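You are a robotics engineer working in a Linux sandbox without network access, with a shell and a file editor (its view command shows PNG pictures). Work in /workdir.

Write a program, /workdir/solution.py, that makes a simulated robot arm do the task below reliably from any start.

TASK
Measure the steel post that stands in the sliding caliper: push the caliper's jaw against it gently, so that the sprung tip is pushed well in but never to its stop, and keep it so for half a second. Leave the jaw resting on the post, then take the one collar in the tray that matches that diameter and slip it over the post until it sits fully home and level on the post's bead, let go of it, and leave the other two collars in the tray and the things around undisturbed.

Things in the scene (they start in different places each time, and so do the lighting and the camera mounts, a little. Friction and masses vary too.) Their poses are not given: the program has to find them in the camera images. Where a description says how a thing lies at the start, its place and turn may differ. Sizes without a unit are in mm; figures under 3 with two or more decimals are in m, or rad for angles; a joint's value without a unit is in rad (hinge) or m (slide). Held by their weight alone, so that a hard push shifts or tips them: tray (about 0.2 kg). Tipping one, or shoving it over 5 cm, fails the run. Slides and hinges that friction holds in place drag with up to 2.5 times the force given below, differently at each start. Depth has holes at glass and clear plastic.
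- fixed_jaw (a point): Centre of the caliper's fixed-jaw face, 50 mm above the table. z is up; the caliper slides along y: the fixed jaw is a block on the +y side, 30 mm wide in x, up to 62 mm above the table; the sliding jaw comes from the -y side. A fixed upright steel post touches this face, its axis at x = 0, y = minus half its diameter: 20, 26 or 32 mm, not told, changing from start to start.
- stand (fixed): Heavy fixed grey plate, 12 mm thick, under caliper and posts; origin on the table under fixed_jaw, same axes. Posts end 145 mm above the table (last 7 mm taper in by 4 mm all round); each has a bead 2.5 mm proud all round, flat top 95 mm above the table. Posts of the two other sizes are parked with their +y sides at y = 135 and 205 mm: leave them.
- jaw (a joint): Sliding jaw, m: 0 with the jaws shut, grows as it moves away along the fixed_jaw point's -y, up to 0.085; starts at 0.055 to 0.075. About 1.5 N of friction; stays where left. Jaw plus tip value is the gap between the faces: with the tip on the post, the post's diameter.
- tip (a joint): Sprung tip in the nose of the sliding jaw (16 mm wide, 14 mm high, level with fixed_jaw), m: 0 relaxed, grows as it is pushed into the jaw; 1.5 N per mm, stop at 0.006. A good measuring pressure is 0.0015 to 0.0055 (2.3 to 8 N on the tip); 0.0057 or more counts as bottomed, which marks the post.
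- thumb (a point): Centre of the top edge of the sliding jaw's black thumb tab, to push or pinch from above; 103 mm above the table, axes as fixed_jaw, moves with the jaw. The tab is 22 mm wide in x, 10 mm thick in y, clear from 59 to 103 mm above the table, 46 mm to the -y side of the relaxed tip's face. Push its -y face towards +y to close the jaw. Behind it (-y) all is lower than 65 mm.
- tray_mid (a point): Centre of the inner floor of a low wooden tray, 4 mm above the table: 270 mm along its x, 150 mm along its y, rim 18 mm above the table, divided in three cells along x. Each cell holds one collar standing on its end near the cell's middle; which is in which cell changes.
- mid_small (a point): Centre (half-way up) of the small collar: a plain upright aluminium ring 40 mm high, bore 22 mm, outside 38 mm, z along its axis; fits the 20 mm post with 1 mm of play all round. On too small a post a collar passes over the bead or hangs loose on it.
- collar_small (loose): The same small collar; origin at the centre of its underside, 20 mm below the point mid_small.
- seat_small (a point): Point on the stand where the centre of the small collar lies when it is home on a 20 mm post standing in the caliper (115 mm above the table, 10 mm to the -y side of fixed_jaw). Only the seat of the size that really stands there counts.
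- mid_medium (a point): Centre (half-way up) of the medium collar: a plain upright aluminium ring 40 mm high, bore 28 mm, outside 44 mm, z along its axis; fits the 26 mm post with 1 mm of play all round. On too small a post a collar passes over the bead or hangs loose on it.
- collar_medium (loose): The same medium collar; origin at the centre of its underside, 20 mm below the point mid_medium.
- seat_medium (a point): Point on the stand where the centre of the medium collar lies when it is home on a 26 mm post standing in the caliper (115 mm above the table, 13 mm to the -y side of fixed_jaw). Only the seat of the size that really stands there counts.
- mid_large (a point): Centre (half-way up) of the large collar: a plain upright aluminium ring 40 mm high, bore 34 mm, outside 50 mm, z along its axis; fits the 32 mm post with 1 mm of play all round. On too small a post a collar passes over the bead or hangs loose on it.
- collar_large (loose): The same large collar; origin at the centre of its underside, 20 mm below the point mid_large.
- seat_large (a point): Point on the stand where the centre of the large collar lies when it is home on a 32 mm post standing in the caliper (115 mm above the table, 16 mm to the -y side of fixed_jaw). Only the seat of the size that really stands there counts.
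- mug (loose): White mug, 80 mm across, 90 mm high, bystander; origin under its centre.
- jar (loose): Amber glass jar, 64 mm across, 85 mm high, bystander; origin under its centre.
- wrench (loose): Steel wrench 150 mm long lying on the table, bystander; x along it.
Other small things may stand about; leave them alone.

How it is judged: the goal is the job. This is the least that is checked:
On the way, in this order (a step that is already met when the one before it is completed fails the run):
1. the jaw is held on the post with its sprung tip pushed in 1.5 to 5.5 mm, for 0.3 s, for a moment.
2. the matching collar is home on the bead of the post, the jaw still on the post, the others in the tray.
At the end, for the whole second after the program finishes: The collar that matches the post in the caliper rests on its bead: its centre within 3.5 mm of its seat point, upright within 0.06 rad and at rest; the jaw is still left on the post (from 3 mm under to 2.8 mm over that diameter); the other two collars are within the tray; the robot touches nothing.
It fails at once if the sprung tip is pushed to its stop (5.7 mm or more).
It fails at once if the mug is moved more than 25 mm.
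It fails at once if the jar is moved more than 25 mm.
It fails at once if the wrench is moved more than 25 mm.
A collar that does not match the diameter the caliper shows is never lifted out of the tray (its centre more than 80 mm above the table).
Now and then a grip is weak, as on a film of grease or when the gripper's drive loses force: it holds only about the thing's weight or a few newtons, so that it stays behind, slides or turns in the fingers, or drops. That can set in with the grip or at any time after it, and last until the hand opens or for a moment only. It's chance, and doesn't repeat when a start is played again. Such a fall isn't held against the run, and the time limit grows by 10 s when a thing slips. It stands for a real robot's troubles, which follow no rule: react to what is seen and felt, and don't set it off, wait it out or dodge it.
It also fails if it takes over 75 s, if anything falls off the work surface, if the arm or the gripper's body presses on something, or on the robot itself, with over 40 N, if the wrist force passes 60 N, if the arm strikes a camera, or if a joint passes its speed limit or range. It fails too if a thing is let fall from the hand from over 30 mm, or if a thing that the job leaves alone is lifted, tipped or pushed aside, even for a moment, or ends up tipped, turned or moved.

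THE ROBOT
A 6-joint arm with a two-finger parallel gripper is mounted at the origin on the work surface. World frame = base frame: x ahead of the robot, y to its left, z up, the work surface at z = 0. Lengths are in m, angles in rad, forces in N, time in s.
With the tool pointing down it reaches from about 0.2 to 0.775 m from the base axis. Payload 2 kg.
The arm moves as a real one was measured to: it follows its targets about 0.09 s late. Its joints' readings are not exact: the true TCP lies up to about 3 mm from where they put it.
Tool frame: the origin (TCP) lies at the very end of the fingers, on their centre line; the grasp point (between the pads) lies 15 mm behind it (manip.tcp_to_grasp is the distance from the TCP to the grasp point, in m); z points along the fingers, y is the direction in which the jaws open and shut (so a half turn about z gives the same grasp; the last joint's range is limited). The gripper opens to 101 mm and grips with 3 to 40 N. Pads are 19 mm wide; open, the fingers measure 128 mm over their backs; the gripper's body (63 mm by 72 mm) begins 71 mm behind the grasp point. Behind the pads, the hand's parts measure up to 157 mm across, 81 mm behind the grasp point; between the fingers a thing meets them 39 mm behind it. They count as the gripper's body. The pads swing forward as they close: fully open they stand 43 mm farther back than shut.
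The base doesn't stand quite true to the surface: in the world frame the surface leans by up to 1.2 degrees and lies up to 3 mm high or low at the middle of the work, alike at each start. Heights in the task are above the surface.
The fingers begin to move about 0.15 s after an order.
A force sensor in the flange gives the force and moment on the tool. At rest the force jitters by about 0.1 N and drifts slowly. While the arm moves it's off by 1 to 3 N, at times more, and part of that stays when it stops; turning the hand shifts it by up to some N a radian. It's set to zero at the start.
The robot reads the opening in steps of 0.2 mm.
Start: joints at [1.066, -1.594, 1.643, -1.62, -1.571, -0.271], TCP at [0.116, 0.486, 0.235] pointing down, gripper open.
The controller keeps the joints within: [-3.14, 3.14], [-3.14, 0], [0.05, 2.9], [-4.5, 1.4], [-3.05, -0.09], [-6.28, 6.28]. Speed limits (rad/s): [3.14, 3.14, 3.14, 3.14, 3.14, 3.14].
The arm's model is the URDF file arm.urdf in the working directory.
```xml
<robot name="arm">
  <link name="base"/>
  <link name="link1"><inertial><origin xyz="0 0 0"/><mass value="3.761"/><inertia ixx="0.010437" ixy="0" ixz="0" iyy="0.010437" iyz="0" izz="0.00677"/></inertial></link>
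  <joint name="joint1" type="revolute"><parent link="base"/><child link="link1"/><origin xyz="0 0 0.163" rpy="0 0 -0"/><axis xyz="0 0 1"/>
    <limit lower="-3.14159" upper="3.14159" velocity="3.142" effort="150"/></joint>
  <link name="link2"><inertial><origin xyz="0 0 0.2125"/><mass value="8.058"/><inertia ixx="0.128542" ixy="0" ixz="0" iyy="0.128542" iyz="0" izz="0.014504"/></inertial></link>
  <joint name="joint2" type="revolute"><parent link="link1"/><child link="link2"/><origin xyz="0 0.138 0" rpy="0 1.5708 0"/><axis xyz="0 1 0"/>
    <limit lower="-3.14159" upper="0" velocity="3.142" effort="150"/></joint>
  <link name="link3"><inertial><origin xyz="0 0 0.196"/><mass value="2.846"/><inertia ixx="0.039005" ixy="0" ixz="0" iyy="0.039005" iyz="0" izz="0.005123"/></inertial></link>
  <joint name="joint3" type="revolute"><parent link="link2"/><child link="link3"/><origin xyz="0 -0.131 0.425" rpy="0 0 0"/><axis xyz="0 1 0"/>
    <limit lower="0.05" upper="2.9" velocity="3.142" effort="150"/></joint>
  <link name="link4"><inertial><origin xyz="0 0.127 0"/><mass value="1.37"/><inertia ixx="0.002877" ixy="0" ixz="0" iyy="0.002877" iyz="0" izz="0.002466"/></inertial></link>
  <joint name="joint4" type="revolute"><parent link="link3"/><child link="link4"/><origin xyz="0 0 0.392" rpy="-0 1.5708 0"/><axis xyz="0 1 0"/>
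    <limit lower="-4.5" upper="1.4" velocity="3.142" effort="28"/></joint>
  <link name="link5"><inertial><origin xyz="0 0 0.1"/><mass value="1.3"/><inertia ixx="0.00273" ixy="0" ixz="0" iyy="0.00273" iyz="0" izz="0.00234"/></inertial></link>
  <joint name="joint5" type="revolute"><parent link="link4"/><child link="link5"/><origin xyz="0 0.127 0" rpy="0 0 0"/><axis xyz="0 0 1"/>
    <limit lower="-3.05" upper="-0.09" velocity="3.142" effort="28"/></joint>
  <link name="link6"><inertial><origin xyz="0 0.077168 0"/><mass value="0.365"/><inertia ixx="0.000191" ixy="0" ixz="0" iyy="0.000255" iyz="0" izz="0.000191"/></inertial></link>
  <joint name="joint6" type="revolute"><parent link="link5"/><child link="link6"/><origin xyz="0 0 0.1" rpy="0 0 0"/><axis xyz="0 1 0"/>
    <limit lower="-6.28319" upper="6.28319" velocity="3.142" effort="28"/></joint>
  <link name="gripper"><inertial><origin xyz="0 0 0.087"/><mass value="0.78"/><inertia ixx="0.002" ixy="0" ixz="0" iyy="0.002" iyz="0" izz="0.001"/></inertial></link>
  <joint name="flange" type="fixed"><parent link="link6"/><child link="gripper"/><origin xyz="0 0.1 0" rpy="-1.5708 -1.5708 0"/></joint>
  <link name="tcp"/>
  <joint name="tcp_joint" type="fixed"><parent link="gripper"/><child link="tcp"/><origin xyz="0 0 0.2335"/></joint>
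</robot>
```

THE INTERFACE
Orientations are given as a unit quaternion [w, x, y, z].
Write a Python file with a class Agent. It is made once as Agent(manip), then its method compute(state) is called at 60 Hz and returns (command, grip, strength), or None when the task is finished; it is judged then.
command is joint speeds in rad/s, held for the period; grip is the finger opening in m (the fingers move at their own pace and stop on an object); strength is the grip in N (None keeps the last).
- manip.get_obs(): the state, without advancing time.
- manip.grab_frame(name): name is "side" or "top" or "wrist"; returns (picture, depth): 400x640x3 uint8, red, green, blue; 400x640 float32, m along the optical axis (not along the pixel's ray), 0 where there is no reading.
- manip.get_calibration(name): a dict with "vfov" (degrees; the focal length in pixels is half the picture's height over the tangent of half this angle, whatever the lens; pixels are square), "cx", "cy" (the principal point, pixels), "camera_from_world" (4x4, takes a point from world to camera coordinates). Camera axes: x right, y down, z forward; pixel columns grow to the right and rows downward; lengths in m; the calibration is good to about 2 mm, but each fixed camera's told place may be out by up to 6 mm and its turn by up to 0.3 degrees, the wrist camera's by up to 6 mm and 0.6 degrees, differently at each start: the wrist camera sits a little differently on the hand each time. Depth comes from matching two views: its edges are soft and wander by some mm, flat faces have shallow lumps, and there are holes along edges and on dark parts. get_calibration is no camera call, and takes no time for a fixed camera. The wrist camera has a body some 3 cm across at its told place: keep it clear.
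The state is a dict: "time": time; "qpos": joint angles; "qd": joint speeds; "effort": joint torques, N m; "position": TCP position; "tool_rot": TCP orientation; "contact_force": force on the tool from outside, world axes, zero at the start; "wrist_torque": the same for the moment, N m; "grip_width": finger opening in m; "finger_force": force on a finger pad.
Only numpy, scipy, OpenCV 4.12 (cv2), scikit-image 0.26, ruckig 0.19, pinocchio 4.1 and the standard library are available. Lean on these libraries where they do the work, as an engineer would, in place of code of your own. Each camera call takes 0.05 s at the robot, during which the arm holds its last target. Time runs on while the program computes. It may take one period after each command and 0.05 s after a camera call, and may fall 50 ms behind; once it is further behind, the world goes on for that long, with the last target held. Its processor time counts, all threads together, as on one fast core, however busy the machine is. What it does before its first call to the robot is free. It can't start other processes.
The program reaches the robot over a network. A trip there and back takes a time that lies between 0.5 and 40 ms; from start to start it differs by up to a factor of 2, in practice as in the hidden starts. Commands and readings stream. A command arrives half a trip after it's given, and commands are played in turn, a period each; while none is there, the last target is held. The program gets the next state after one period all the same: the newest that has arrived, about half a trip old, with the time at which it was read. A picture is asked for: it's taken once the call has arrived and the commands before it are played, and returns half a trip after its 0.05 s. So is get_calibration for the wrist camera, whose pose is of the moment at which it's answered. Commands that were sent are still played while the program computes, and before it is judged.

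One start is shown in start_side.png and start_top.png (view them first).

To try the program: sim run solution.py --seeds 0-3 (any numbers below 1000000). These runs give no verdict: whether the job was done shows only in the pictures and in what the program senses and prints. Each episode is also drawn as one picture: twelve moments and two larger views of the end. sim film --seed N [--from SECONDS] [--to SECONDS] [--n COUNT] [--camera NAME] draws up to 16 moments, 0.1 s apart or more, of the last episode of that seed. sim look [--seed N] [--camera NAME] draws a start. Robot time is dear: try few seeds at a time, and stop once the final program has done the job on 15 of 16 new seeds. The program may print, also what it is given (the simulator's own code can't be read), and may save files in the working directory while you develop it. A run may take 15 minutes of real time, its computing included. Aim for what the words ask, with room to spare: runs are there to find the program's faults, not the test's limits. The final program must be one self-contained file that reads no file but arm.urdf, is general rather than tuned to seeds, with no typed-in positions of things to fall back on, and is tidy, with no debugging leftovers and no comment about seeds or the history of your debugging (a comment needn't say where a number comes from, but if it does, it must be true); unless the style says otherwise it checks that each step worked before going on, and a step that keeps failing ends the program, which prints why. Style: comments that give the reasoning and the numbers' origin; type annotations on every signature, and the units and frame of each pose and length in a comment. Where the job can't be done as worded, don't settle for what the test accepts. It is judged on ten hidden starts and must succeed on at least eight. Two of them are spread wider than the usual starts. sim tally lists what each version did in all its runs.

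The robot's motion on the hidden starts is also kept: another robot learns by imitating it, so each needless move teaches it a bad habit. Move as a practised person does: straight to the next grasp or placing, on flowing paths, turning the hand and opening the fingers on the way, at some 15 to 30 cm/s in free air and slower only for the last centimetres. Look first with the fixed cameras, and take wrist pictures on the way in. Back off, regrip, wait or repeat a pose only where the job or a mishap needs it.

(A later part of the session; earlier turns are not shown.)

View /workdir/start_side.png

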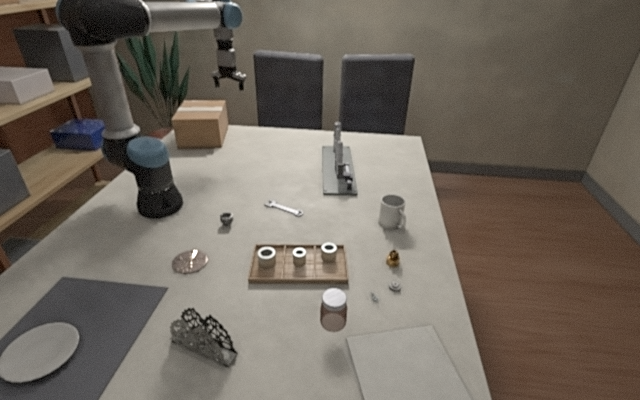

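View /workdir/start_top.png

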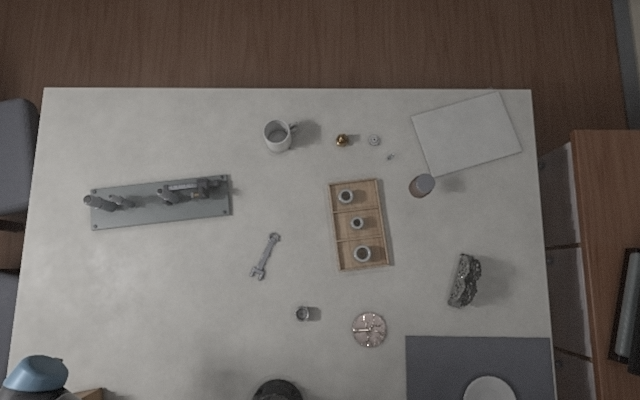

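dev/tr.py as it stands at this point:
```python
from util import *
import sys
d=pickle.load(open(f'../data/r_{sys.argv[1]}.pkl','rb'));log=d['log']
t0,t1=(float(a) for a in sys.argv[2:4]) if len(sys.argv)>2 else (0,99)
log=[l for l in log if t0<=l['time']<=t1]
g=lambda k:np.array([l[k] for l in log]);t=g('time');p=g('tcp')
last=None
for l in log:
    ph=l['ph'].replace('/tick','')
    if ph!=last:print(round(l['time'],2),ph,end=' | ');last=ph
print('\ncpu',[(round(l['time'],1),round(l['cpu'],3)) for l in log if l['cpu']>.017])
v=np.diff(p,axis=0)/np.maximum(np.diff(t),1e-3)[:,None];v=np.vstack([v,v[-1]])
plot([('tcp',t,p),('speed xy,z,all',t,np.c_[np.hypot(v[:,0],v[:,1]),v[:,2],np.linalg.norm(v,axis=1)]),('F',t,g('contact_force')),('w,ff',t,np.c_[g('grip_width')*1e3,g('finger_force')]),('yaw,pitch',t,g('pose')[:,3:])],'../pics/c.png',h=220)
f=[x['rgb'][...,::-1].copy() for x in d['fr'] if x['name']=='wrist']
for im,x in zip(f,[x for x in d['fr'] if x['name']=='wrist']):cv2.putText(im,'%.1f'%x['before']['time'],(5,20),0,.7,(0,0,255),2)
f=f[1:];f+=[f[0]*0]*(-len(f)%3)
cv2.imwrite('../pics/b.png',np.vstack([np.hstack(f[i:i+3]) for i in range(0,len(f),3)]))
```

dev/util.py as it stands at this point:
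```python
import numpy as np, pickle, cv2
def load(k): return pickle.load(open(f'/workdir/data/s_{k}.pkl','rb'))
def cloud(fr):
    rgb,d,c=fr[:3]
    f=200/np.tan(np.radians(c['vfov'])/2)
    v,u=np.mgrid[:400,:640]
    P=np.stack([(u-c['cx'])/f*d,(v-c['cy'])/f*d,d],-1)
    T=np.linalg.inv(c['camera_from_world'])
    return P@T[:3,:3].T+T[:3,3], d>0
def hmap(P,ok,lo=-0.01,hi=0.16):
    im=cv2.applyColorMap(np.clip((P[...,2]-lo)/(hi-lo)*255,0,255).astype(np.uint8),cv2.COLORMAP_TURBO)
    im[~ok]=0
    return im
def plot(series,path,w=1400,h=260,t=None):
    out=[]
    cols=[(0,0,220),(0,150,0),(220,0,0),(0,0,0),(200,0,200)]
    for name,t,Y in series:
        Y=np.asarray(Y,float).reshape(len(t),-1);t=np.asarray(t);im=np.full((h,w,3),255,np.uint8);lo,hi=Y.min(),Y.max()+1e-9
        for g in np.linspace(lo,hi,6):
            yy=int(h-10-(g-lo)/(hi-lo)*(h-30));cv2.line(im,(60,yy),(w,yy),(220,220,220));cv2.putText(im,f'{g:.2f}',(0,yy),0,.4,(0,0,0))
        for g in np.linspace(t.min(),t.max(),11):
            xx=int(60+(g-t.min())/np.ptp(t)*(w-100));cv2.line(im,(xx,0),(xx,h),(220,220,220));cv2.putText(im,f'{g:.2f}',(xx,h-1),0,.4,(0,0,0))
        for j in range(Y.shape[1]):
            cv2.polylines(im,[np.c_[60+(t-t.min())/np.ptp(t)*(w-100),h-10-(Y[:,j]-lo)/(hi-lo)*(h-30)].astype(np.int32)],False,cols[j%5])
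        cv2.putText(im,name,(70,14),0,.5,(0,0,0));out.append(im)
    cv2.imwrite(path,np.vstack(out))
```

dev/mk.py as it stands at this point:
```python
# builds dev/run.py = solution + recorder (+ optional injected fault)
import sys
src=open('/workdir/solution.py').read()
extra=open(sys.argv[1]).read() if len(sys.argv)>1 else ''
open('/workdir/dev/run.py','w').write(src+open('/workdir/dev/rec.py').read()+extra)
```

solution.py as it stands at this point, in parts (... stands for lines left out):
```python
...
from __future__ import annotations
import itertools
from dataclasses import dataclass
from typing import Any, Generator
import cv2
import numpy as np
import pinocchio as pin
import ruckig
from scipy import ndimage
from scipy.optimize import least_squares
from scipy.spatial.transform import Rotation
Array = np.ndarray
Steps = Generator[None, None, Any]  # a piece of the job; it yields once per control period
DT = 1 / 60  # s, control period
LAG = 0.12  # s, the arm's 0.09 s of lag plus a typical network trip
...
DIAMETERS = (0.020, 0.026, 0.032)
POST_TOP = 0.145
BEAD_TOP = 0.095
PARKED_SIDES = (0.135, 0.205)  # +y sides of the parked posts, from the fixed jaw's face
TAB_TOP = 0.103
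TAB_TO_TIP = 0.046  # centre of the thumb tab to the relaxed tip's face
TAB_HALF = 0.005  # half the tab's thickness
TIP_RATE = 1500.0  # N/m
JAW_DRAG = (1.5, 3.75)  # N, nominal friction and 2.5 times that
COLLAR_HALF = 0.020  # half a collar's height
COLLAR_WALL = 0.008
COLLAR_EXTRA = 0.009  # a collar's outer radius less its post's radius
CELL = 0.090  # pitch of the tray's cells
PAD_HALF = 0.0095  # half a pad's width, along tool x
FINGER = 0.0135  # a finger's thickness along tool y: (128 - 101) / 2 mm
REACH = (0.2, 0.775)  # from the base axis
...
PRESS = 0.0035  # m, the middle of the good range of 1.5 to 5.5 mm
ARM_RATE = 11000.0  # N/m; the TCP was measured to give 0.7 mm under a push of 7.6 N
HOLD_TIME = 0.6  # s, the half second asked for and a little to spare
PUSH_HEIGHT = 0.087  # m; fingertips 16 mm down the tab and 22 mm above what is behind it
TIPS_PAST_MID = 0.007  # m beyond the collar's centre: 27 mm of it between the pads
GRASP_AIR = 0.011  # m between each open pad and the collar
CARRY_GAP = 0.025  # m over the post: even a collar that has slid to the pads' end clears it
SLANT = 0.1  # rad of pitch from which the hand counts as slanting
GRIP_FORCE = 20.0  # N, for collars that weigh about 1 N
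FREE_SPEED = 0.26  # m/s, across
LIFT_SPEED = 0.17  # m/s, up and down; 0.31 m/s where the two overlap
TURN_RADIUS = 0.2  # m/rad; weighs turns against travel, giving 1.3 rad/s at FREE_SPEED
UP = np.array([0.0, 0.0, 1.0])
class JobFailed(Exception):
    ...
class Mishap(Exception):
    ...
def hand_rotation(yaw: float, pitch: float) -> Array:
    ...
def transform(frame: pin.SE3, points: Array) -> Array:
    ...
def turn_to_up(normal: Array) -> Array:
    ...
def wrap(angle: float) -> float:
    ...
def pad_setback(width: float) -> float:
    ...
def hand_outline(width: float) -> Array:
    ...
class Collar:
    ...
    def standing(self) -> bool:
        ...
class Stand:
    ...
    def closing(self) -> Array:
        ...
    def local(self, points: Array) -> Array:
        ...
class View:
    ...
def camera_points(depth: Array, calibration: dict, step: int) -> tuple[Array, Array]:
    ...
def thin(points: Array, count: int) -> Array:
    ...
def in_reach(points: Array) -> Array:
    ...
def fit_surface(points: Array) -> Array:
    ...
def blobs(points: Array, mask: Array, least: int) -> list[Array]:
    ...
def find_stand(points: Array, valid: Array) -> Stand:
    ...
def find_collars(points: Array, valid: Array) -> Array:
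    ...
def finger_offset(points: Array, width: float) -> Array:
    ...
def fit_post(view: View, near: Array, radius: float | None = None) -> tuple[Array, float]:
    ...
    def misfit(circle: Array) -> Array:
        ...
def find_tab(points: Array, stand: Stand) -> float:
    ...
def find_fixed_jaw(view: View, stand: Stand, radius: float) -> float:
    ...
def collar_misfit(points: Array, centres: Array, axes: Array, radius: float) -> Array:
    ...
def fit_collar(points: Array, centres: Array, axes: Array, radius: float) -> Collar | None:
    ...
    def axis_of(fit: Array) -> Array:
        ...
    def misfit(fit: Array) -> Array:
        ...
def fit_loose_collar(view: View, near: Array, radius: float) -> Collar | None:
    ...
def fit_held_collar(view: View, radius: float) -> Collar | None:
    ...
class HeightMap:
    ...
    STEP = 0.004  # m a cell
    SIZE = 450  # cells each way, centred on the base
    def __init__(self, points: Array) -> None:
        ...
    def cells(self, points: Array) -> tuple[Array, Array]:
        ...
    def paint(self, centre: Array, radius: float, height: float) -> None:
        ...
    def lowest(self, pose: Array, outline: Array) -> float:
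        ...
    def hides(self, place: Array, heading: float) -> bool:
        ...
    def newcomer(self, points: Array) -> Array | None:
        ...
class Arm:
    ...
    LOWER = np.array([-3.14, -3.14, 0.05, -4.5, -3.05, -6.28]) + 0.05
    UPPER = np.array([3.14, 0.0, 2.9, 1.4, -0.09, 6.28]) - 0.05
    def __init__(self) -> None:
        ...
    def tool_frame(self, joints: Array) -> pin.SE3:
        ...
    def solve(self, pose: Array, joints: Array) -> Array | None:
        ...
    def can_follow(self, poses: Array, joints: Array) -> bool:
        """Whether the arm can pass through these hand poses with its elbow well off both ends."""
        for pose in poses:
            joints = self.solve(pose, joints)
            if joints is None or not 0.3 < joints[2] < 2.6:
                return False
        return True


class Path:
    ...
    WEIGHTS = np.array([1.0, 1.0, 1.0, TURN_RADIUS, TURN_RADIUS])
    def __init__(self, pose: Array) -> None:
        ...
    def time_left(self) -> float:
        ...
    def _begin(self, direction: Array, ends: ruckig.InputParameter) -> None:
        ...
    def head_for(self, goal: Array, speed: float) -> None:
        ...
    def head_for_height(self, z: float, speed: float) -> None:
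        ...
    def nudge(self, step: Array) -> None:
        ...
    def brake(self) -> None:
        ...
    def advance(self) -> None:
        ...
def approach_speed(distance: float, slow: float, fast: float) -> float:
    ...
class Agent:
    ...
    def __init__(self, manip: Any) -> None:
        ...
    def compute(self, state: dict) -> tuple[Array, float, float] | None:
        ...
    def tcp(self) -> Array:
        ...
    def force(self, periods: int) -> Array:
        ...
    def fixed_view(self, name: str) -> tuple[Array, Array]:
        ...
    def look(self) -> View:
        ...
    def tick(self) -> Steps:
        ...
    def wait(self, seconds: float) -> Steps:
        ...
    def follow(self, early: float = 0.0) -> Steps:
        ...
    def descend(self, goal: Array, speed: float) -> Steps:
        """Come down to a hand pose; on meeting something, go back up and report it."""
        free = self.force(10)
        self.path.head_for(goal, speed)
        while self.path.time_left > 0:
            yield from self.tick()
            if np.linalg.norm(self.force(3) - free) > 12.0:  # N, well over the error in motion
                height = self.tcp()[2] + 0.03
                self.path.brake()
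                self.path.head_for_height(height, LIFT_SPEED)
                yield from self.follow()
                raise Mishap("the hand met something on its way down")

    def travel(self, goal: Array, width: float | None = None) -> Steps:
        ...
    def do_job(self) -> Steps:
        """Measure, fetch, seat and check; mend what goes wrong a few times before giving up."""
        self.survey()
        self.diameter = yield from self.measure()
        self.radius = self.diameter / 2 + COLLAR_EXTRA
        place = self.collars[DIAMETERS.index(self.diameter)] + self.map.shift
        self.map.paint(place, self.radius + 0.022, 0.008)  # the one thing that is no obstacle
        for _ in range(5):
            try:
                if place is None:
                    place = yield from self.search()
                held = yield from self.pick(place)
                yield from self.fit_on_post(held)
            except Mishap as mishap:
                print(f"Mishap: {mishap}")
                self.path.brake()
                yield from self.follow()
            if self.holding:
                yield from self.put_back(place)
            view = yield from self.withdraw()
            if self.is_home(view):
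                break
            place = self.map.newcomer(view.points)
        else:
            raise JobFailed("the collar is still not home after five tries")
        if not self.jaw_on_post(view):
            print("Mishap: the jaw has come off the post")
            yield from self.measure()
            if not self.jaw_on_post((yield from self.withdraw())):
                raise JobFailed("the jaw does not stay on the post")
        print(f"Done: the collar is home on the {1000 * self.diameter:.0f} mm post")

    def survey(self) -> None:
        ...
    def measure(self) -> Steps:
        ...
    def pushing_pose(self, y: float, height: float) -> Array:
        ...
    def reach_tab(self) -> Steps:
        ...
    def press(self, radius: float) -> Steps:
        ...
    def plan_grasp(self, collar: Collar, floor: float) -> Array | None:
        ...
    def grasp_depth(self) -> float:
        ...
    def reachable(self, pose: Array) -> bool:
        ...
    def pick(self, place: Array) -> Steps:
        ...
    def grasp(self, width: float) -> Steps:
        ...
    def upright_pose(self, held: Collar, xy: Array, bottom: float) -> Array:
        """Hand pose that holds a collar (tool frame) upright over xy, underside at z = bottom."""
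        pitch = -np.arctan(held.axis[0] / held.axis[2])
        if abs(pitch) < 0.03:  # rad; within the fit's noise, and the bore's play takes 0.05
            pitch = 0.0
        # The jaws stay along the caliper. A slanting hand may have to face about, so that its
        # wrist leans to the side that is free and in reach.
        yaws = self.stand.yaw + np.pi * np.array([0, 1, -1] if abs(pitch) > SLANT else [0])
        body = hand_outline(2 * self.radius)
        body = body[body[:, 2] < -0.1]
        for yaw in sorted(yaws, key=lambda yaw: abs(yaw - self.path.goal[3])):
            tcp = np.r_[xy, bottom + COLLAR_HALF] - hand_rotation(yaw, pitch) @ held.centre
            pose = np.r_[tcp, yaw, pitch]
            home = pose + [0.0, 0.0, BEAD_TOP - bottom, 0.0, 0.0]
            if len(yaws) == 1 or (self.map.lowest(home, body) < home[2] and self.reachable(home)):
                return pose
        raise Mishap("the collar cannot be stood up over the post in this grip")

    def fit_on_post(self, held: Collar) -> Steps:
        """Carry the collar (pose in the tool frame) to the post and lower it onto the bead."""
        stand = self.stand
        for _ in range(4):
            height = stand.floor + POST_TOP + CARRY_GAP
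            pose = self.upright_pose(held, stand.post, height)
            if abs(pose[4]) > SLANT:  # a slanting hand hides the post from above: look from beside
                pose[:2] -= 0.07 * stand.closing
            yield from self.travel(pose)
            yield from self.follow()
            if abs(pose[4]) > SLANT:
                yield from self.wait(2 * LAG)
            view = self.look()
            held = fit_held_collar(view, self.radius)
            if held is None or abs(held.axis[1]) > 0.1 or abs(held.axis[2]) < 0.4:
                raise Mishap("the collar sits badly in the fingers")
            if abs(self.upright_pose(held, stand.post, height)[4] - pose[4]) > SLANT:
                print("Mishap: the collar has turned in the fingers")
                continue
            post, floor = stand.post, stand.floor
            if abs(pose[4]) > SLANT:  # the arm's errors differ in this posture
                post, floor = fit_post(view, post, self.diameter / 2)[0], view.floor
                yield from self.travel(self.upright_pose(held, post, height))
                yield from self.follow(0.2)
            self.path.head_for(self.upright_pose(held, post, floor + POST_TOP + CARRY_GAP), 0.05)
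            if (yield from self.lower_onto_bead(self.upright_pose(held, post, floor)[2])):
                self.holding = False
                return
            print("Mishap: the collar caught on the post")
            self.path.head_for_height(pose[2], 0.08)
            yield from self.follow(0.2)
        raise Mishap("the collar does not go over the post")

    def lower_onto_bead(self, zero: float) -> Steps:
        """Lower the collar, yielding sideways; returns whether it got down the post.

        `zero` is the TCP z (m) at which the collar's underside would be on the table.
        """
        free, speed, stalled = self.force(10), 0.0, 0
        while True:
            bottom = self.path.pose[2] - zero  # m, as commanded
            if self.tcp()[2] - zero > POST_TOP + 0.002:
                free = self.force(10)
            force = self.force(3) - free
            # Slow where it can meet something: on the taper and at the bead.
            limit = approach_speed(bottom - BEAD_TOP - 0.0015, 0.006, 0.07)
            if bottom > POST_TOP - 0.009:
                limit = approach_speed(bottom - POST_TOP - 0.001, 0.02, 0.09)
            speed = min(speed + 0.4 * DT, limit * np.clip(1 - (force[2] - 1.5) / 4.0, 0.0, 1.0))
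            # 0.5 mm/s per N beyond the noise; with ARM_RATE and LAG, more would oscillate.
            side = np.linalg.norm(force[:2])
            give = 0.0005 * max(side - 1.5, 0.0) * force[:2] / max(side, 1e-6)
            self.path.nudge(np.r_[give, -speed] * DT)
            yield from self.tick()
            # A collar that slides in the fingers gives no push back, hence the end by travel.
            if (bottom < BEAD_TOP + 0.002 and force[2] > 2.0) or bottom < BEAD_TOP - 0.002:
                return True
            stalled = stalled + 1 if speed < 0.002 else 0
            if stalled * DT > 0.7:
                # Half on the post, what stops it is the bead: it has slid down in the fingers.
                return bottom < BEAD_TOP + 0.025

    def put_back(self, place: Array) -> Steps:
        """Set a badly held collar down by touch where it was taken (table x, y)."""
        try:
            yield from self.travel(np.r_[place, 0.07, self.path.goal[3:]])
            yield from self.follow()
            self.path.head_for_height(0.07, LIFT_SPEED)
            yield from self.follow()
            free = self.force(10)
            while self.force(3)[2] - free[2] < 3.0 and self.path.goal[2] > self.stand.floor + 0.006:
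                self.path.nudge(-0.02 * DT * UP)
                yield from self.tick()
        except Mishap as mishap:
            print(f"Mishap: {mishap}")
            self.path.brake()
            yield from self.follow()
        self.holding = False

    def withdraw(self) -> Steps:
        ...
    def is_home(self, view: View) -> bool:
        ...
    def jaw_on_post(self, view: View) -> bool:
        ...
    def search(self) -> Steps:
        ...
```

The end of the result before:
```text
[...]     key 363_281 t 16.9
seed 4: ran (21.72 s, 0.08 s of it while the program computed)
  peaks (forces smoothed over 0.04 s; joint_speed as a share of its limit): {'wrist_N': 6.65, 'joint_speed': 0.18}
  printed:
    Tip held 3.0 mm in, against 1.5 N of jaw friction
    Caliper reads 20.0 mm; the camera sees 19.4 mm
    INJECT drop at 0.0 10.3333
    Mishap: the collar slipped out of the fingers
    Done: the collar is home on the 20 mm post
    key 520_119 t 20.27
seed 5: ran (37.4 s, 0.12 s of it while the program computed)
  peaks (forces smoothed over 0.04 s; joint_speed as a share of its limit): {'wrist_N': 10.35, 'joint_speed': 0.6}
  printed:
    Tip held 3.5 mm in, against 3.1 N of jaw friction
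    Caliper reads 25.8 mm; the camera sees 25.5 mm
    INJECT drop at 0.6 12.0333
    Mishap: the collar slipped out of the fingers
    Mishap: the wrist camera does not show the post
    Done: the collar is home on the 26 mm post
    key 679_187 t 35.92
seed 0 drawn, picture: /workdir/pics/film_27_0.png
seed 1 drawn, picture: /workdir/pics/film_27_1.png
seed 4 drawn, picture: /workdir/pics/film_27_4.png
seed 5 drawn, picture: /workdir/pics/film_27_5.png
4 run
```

```bash
cd /workdir/dev; python3 tr.py 363_281 >/dev/null; cp ../pics/b.png ../pics/a.png; python3 tr.py 679_187; cat > dbg.py <<'E'
import sys,os;sys.path.insert(0,'/workdir')
from util import *
from solution import *
os.chdir('/workdir')
for k in ('498_192','363_281'):
    d=pickle.load(open(f'data/r_{k}.pkl','rb'));st=Stand(d['post'],d['yaw'],d['floor'])
    m=HeightMap(np.array([[.5,0,.01]]));m.grid=d['grid'];m.shift=d['shift'];place=None
    for t,it,p,fl,ph in d['views'][3:]:
        v=View(it.astype(float),p.astype(float),fl)
        if ph=='withdraw': place=m.newcomer(v.points);print('new',st.local(np.r_[place,0]))
        else:
            c=fit_loose_collar(v,place,d['radius']);print(c and (st.local(c.centre),c.axis,st.yaw))
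    o=np.vstack([hand_outline(2*d['radius']+a) for a in (0,.022)]);h=np.arctan2(c.axis[1],c.axis[0])
    for pitch in (-.75,.75,-.5,1,.5):
        for yaw in (h,h+np.pi):
            R=hand_rotation(yaw,pitch);tcp=c.centre+(.007+pad_setback(2*d['radius']))*R[:,2];P=o@R.T+tcp;e=m.grid[m.cells(P)]-P[:,2];i=e.argmax()
            print(pitch,round(yaw,2),round(e.max(),3),o[i].round(3),st.local(P[i]).round(3))
E
python3 dbg.py
```

View /workdir/pics/a.png

View /workdir/pics/b.png

```text
0.0 measure/reach_tab/travel/wait | 0.45 measure/reach_tab/follow | 2.65 measure/reach_tab/wait | 2.95 measure/reach_tab/descend | 3.87 measure/press | 5.43 measure/press/follow | 5.65 measure/press/wait | 6.43 measure/follow | 6.85 pick/travel | 7.05 pick/travel/wait | 7.3 pick/follow | 8.75 pick/wait | 9.05 pick/descend | 10.03 pick/grasp | 10.43 fit_on_post/travel | 10.63 fit_on_post/follow | 12.63 follow | 12.98 withdraw | 13.53 withdraw/wait | 13.65 search/wait | 14.22 pick/travel/wait | 14.53 pick/follow | 15.5 pick/wait | 15.8 pick/follow | 17.49 pick/descend | 18.39 pick/grasp | 18.77 fit_on_post/travel | 18.98 fit_on_post/follow | 21.36 fit_on_post/wait | 21.59 put_back/follow | 23.81 put_back | 26.73 withdraw | 26.94 withdraw/follow | 28.19 withdraw/wait | 28.31 pick/travel/wait | 28.62 pick/follow | 29.17 pick/wait | 29.47 pick/descend | 30.48 pick/grasp | 30.87 fit_on_post/travel | 31.18 fit_on_post/follow | 32.6 fit_on_post/lower_onto_bead | 34.87 withdraw | 35.08 withdraw/follow | 35.8 withdraw/wait | 
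cpu [(0.0, 0.237), (3.0, 0.091), (6.1, 0.02), (9.1, 0.046), (13.7, 0.032), (14.2, 0.087), (15.8, 0.084), (21.6, 0.037), (28.3, 0.029), (29.5, 0.039), (32.6, 0.045)]
new [-0.04631326 -0.04315665  0.        ]
(array([-0.05713553, -0.04289681,  0.03352567]), array([0.92677025, 0.37529752, 0.01576915]), np.float64(0.021472481224159026))
-0.75 0.38 0.081 [ 0.036 -0.02  -0.09 ] [0.01  0.004 0.065]
-0.75 3.53 -0.009 [ 0.01  -0.036 -0.006] [-0.047 -0.077  0.022]
0.75 0.38 -0.009 [-0.01   0.036 -0.006] [-0.047 -0.077  0.022]
0.75 3.53 0.081 [-0.036  0.02  -0.09 ] [0.01  0.004 0.065]
-0.5 0.38 0.064 [ 0.036 -0.02  -0.09 ] [-0.    -0.     0.084]
-0.5 3.53 -0.009 [ 0.01  -0.022 -0.006] [-0.054 -0.065  0.023]
1 0.38 -0.008 [-0.01   0.036 -0.006] [-0.044 -0.076  0.022]
1 3.53 0.099 [-0.036  0.02  -0.09 ] [0.015 0.005 0.045]
0.5 0.38 -0.009 [-0.01   0.022 -0.006] [-0.054 -0.065  0.023]
0.5 3.53 0.064 [-0.036  0.02  -0.09 ] [-0.    -0.     0.084]
new [-0.01319945 -0.0217808   0.        ]
None
new [-0.02356945 -0.01593085  0.        ]
(array([-0.03845059, -0.00423565,  0.03001269]), array([-0.16289007,  0.98663054, -0.00519589]), np.float64(0.22957822329379673))
-0.75 1.73 0.125 [ 0.01   0.032 -0.005] [-0.006 -0.004  0.018]
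-0.75 4.88 0.121 [ 0.003 -0.032 -0.005] [-0.006 -0.004  0.023]
0.75 1.73 0.121 [-0.003  0.032 -0.005] [-0.006 -0.004  0.023]
0.75 4.88 0.125 [-0.01  -0.032 -0.005] [-0.006 -0.004  0.018]
-0.5 1.73 0.124 [ 0.01   0.032 -0.005] [-0.006 -0.001  0.019]
-0.5 4.88 0.121 [ 0.003 -0.032 -0.005] [-0.006 -0.006  0.022]
1 1.73 0.125 [-0.01   0.032 -0.005] [-0.006 -0.006  0.018]
1 4.88 0.125 [-0.01  -0.032 -0.005] [-0.006 -0.007  0.018]
0.5 1.73 0.121 [-0.003  0.032 -0.005] [-0.006 -0.006  0.022]
0.5 4.88 0.124 [-0.01  -0.032 -0.005] [-0.006 -0.001  0.019]
```

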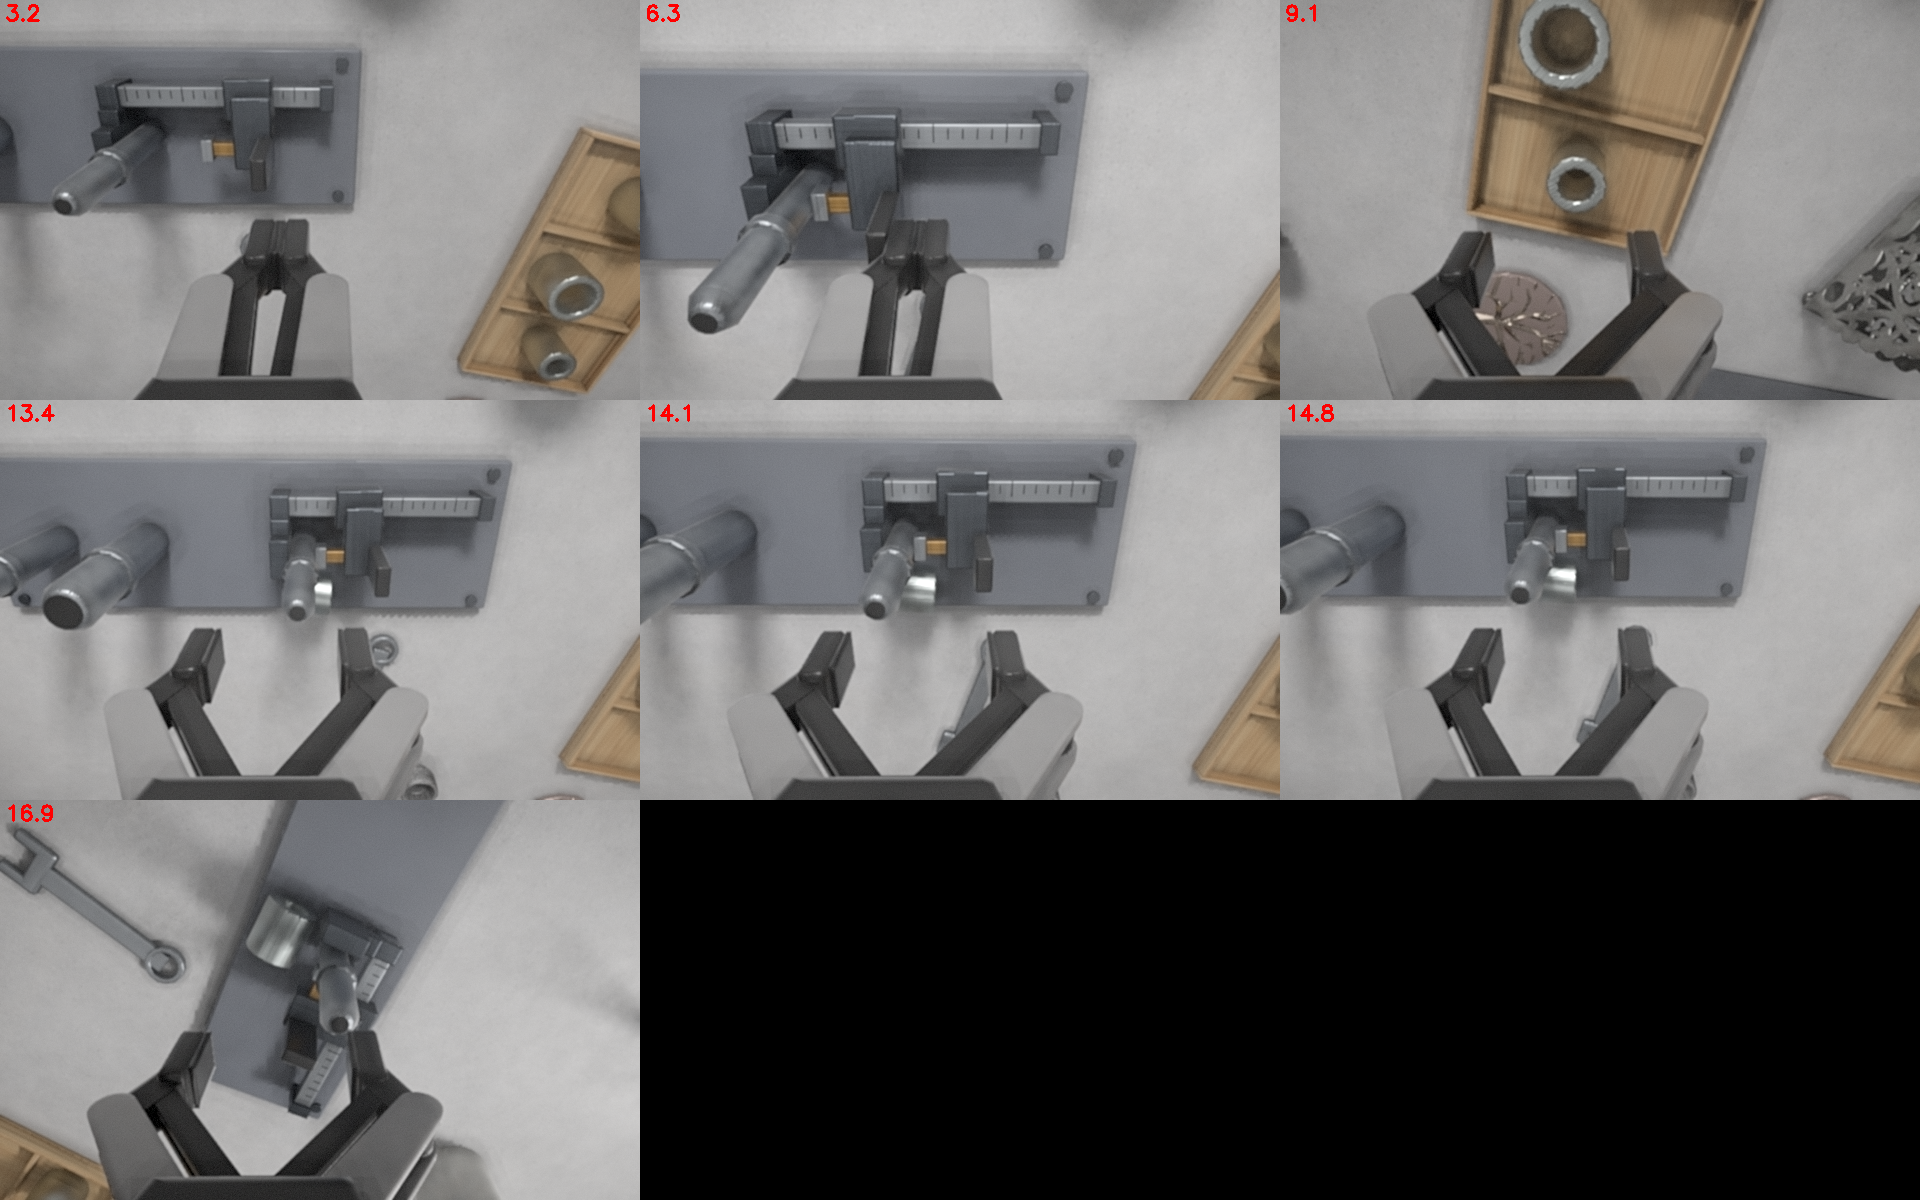

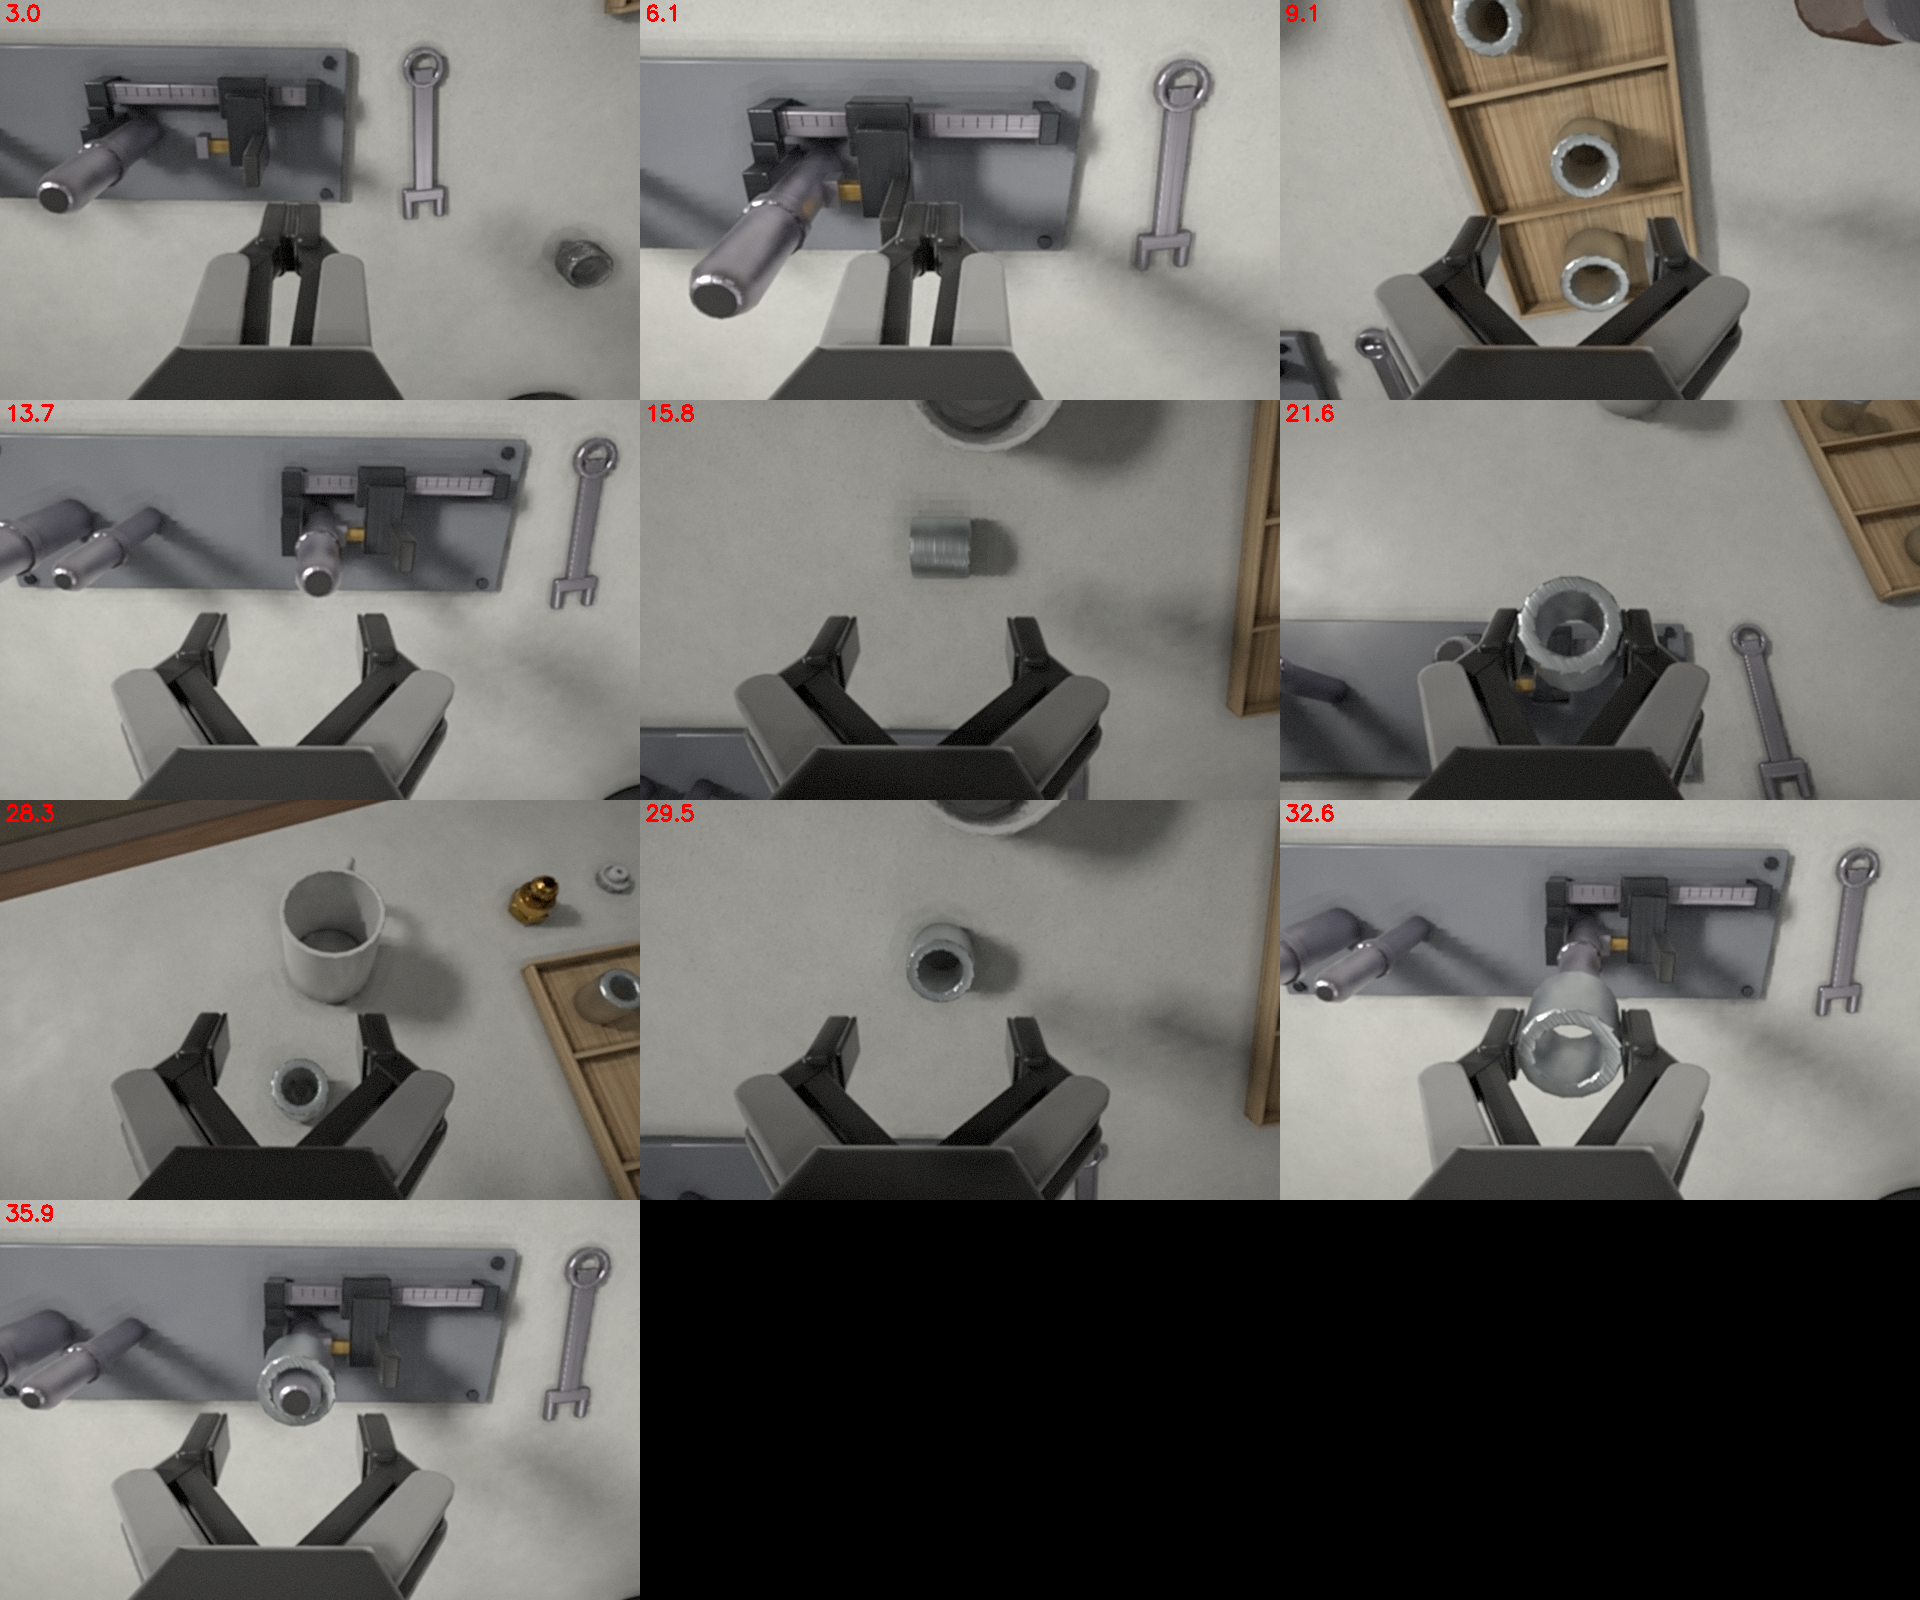

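```bash
cd /workdir; cat > dev/rc.py <<'E'
import sys,os;sys.path.insert(0,'/workdir');os.chdir('/workdir')
from solution import *
a=Arm();q0=np.array([1.066,-1.594,1.643,-1.62,-1.571,-0.271]);p0=np.array([.116,.486,.235,1.337,0])
def go(ps):
    q=q0;p=p0
    for g in ps:
        for x in np.linspace(p,g,30):
            q=a.solve(x,q)
            if q is None:return None
        p=np.array(g)
    return q
for g in ([.425,.192,.025,3.53-2*np.pi,-.75],[.425,.192,.025,.38,.75],[.425,.192,.025,.38,.5],[.425,.192,.025,.38,1.],[.49,.2,.11,0,.82],[.46,.0,.18,0,.82],[.35,-.2,.02,0,0],[.3,-.15,.02,0,0]):
    q=go([[.48,.2,.17,0,0],g])
    if q is None:print(g,None);continue
    a.tool_frame(q);o=[a.data.oMi[i].translation.copy() for i in range(1,7)]
    s=o[1];e=a.data.oMi[2].act(np.array([0,0,.425]));d=(e-s)/.425
    print(g,q.round(2),[round(np.linalg.norm(w-s-np.clip((w-s)@d,0,.425)*d),3) for w in o[3:]],np.hypot(*o[5][:2]).round(3))
E
python3 dev/rc.py
```

```text
[0.425, 0.192, 0.025, -2.7531853071795864, -0.75] [-0.14 -1.51  2.84 -3.58 -1.22  2.74] [np.float64(0.176), np.float64(0.117), np.float64(0.191)] 0.239
[0.425, 0.192, 0.025, 0.38, 0.75] [-0.13 -1.5   2.84 -3.59 -1.23 -0.39] [np.float64(0.176), np.float64(0.118), np.float64(0.191)] 0.239
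[0.425, 0.192, 0.025, 0.38, 0.5] [-0.   -1.69  2.61 -2.96 -1.39 -0.34] [np.float64(0.238), np.float64(0.198), np.float64(0.292)] 0.307
[0.425, 0.192, 0.025, 0.38, 1.0] None
[0.49, 0.2, 0.11, 0, 0.82] [ 0.25 -1.58  2.55 -3.34 -1.75  0.17] [np.float64(0.255), np.float64(0.219), np.float64(0.289)] 0.317
[0.46, 0.0, 0.18, 0, 0.82] [-0.67 -2.26  2.65 -2.66 -1.1  -0.49] [np.float64(0.228), np.float64(0.186), np.float64(0.286)] 0.216
[0.35, -0.2, 0.02, 0, 0] [-0.86 -1.65  2.29 -2.21 -1.57 -0.86] [np.float64(0.323), np.float64(0.295), np.float64(0.395)] 0.403
[0.3, -0.15, 0.02, 0, 0] [-0.87 -1.85  2.44 -2.16 -1.57 -0.87] [np.float64(0.284), np.float64(0.252), np.float64(0.348)] 0.335
```

```bash
cd /workdir; python3 - <<'E'
s=open('solution.py').read()
def rep(a,b):
    global s
    assert s.count(a)==1,a
    s=s.replace(a,b)
rep("""            if joints is None or not 0.3 < joints[2] < 2.6:
""","""            # By the arm's model, the wrist nears the upper arm beyond 2.7 rad.
            if joints is None or not 0.3 < joints[2] < 2.7:
""")
rep("""        # The jaws stay along the caliper. A slanting hand may have to face about, so that its
        # wrist leans to the side that is free and in reach.
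        yaws = self.stand.yaw + np.pi * np.array([0, 1, -1] if abs(pitch) > SLANT else [0])
""","""        # The stand's yaw is the one in which the post was located, so its errors cancel.
        # A slanting hand must instead lean to a side that is free and in reach.
        yaws = self.stand.yaw + np.pi / 4 * (np.arange(-4, 5) if abs(pitch) > SLANT else np.zeros(1))
""")
rep("""            if abs(pose[4]) > SLANT:  # a slanting hand hides the post from above: look from beside
                pose[:2] -= 0.07 * stand.closing
            yield from self.travel(pose)
            yield from self.follow()
            if abs(pose[4]) > SLANT:
""","""            slanting = abs(pose[4]) > SLANT
            if slanting:  # it would hide the post from above: stop short, by its width in view
                aside = 0.125 * hand_rotation(*pose[3:])[:2, 1]
                pose[:2] += aside if aside @ (self.path.goal - pose)[:2] > 0 else -aside
            yield from self.travel(pose)
            yield from self.follow()
            if slanting:
""")
rep("            if abs(pose[4]) > SLANT:  # the arm's errors","            if slanting:  # the arm's errors")
rep("""        place = self.collars[DIAMETERS.index(self.diameter)] + self.map.shift
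        self.map.paint(place,""","""        place = cell = self.collars[DIAMETERS.index(self.diameter)] + self.map.shift
        self.map.paint(cell,""")
rep("self.put_back(place)","self.put_back(cell)")
a=s.index("    def put_back");b=s.index("            free = self.force(10)\n            while self.force(3)[2]")
s=s[:a]+'''    def put_back(self, cell: Array) -> Steps:
        """Set a badly held collar down by touch in its cell of the tray (table x, y)."""
        above = np.r_[cell, 0.06, self.path.goal[3:]]  # however it is held, it is still in the air
        try:
            yield from self.travel(above)
            yield from self.follow(0.15)
            yield from self.descend(above, 0.12)
'''+s[b:]
open('solution.py','w').write(s)
E
cat > dev/f_slide.py <<'E'

_A2=Agent
class Agent(_A2):
    n=0
    def mode(s): return MODES[int(abs(s.collars[0][0])*1e3)]
    def plan_grasp(s,c,f):
        p=super().plan_grasp(c,f);s.n+=1
        if s.n==2:
            print('INJECT',s.mode())
            if s.mode()=='shallow':p[2]+=.019
            if s.mode() in('turn','turn2'):
                a=.3 if s.mode()=='turn' else -.08
                p[4]=a;p[:3]=c.centre+f*UP+s.grasp_depth*hand_rotation(*p[3:])[:,2]
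        return p
    def fit_on_post(s,h):
        if s.n==2:h.axis=UP
        if s.mode()=='off' : s.stand.post=s.stand.post+[.0025,.002]
        if s.mode()=='weak' : s.late=True
        return super().fit_on_post(h)
    k=0
    def hook(s,r):
        if s.mode()=='weak' and 'grasp' in s.phase() and s.k<50:
            s.k+=1;return r[0],r[1],3.
        return r
MODES={479:'shallow',460:'turn',520:'turn2',548:'off',478:'weak'}
E
python3 dev/mk.py dev/f_slide.py; sim run dev/run.py --seeds 2,3,4,6,7 | grep -v Caliper; python3 dev/mk.py dev/f_drop.py; sim run dev/run.py --seeds 0,5 | grep -v Caliper
```

```text
seed 2: ran (16.58 s, 0.08 s of it while the program computed)
  peaks (forces smoothed over 0.04 s; joint_speed as a share of its limit): {'wrist_N': 9.84, 'joint_speed': 0.18}
  printed:
    Tip held 3.1 mm in, against 3.1 N of jaw friction
    INJECT shallow
    Done: the collar is home on the 32 mm post
    key 479_157 t 15.13
seed 3: ran (20.12 s, 0.07 s of it while the program computed)
  peaks (forces smoothed over 0.04 s; joint_speed as a share of its limit): {'wrist_N': 6.98, 'joint_speed': 0.25}
  printed:
    Tip held 3.0 mm in, against 1.4 N of jaw friction
    INJECT turn
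    Mishap: the collar has turned in the fingers
    Done: the collar is home on the 32 mm post
    key 460_247 t 18.67
seed 4: ran (18.61 s, 0.07 s of it while the program computed)
  peaks (forces smoothed over 0.04 s; joint_speed as a share of its limit): {'wrist_N': 6.59, 'joint_speed': 0.18}
  printed:
    Tip held 3.0 mm in, against 1.5 N of jaw friction
    INJECT turn2
    Mishap: the matching collar is not where it was expected
    Done: the collar is home on the 20 mm post
    key 520_119 t 17.17
seed 6: ran (18.48 s, 0.08 s of it while the program computed)
  peaks (forces smoothed over 0.04 s; joint_speed as a share of its limit): {'wrist_N': 9.97, 'joint_speed': 0.17}
  printed:
    Tip held 2.8 mm in, against 3.2 N of jaw friction
    INJECT off
    Done: the collar is home on the 32 mm post
    key 548_250 t 17.04
seed 7: ran (22.67 s, 0.08 s of it while the program computed)
  peaks (forces smoothed over 0.04 s; joint_speed as a share of its limit): {'wrist_N': 10.05, 'joint_speed': 0.15}
  printed:
    Tip held 3.2 mm in, against 2.5 N of jaw friction
    INJECT weak
    Mishap: the grip is weak
    Mishap: the collar slipped out of the fingers
    Done: the collar is home on the 32 mm post
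    key 478_153 t 21.23
seed 2 drawn, picture: /workdir/pics/film_32_2.png
seed 3 drawn, picture: /workdir/pics/film_32_3.png
seed 4 drawn, picture: /workdir/pics/film_32_4.png
seed 6 drawn, picture: /workdir/pics/film_32_6.png
seed 7 drawn, picture: /workdir/pics/film_32_7.png
5 run
seed 0: ran (25.04 s, 0.07 s of it while the program computed)
  peaks (forces smoothed over 0.04 s; joint_speed as a share of its limit): {'wrist_N': 7.88, 'joint_speed': 0.65}
  printed:
    Tip held 3.0 mm in, against 3.4 N of jaw friction
    INJECT drop at 0.45 10.8917
    Mishap: the collar slipped out of the fingers
    The jaw could not be checked: the thumb tab is not in view
    Done: the collar is home on the 26 mm post
    key 498_192 t 23.6
seed 5: ran (26.6 s, 0.07 s of it while the program computed)
  peaks (forces smoothed over 0.04 s; joint_speed as a share of its limit): {'wrist_N': 11.19, 'joint_speed': 0.37}
  printed:
    Tip held 3.5 mm in, against 3.1 N of jaw friction
    INJECT drop at 0.6 12.0333
    Mishap: the collar slipped out of the fingers
    The jaw could not be checked: the thumb tab is not in view
    Done: the collar is home on the 26 mm post
    key 679_187 t 25.18
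seed 0 drawn, picture: /workdir/pics/film_34_0.png
seed 5 drawn, picture: /workdir/pics/film_34_5.png
2 run
```

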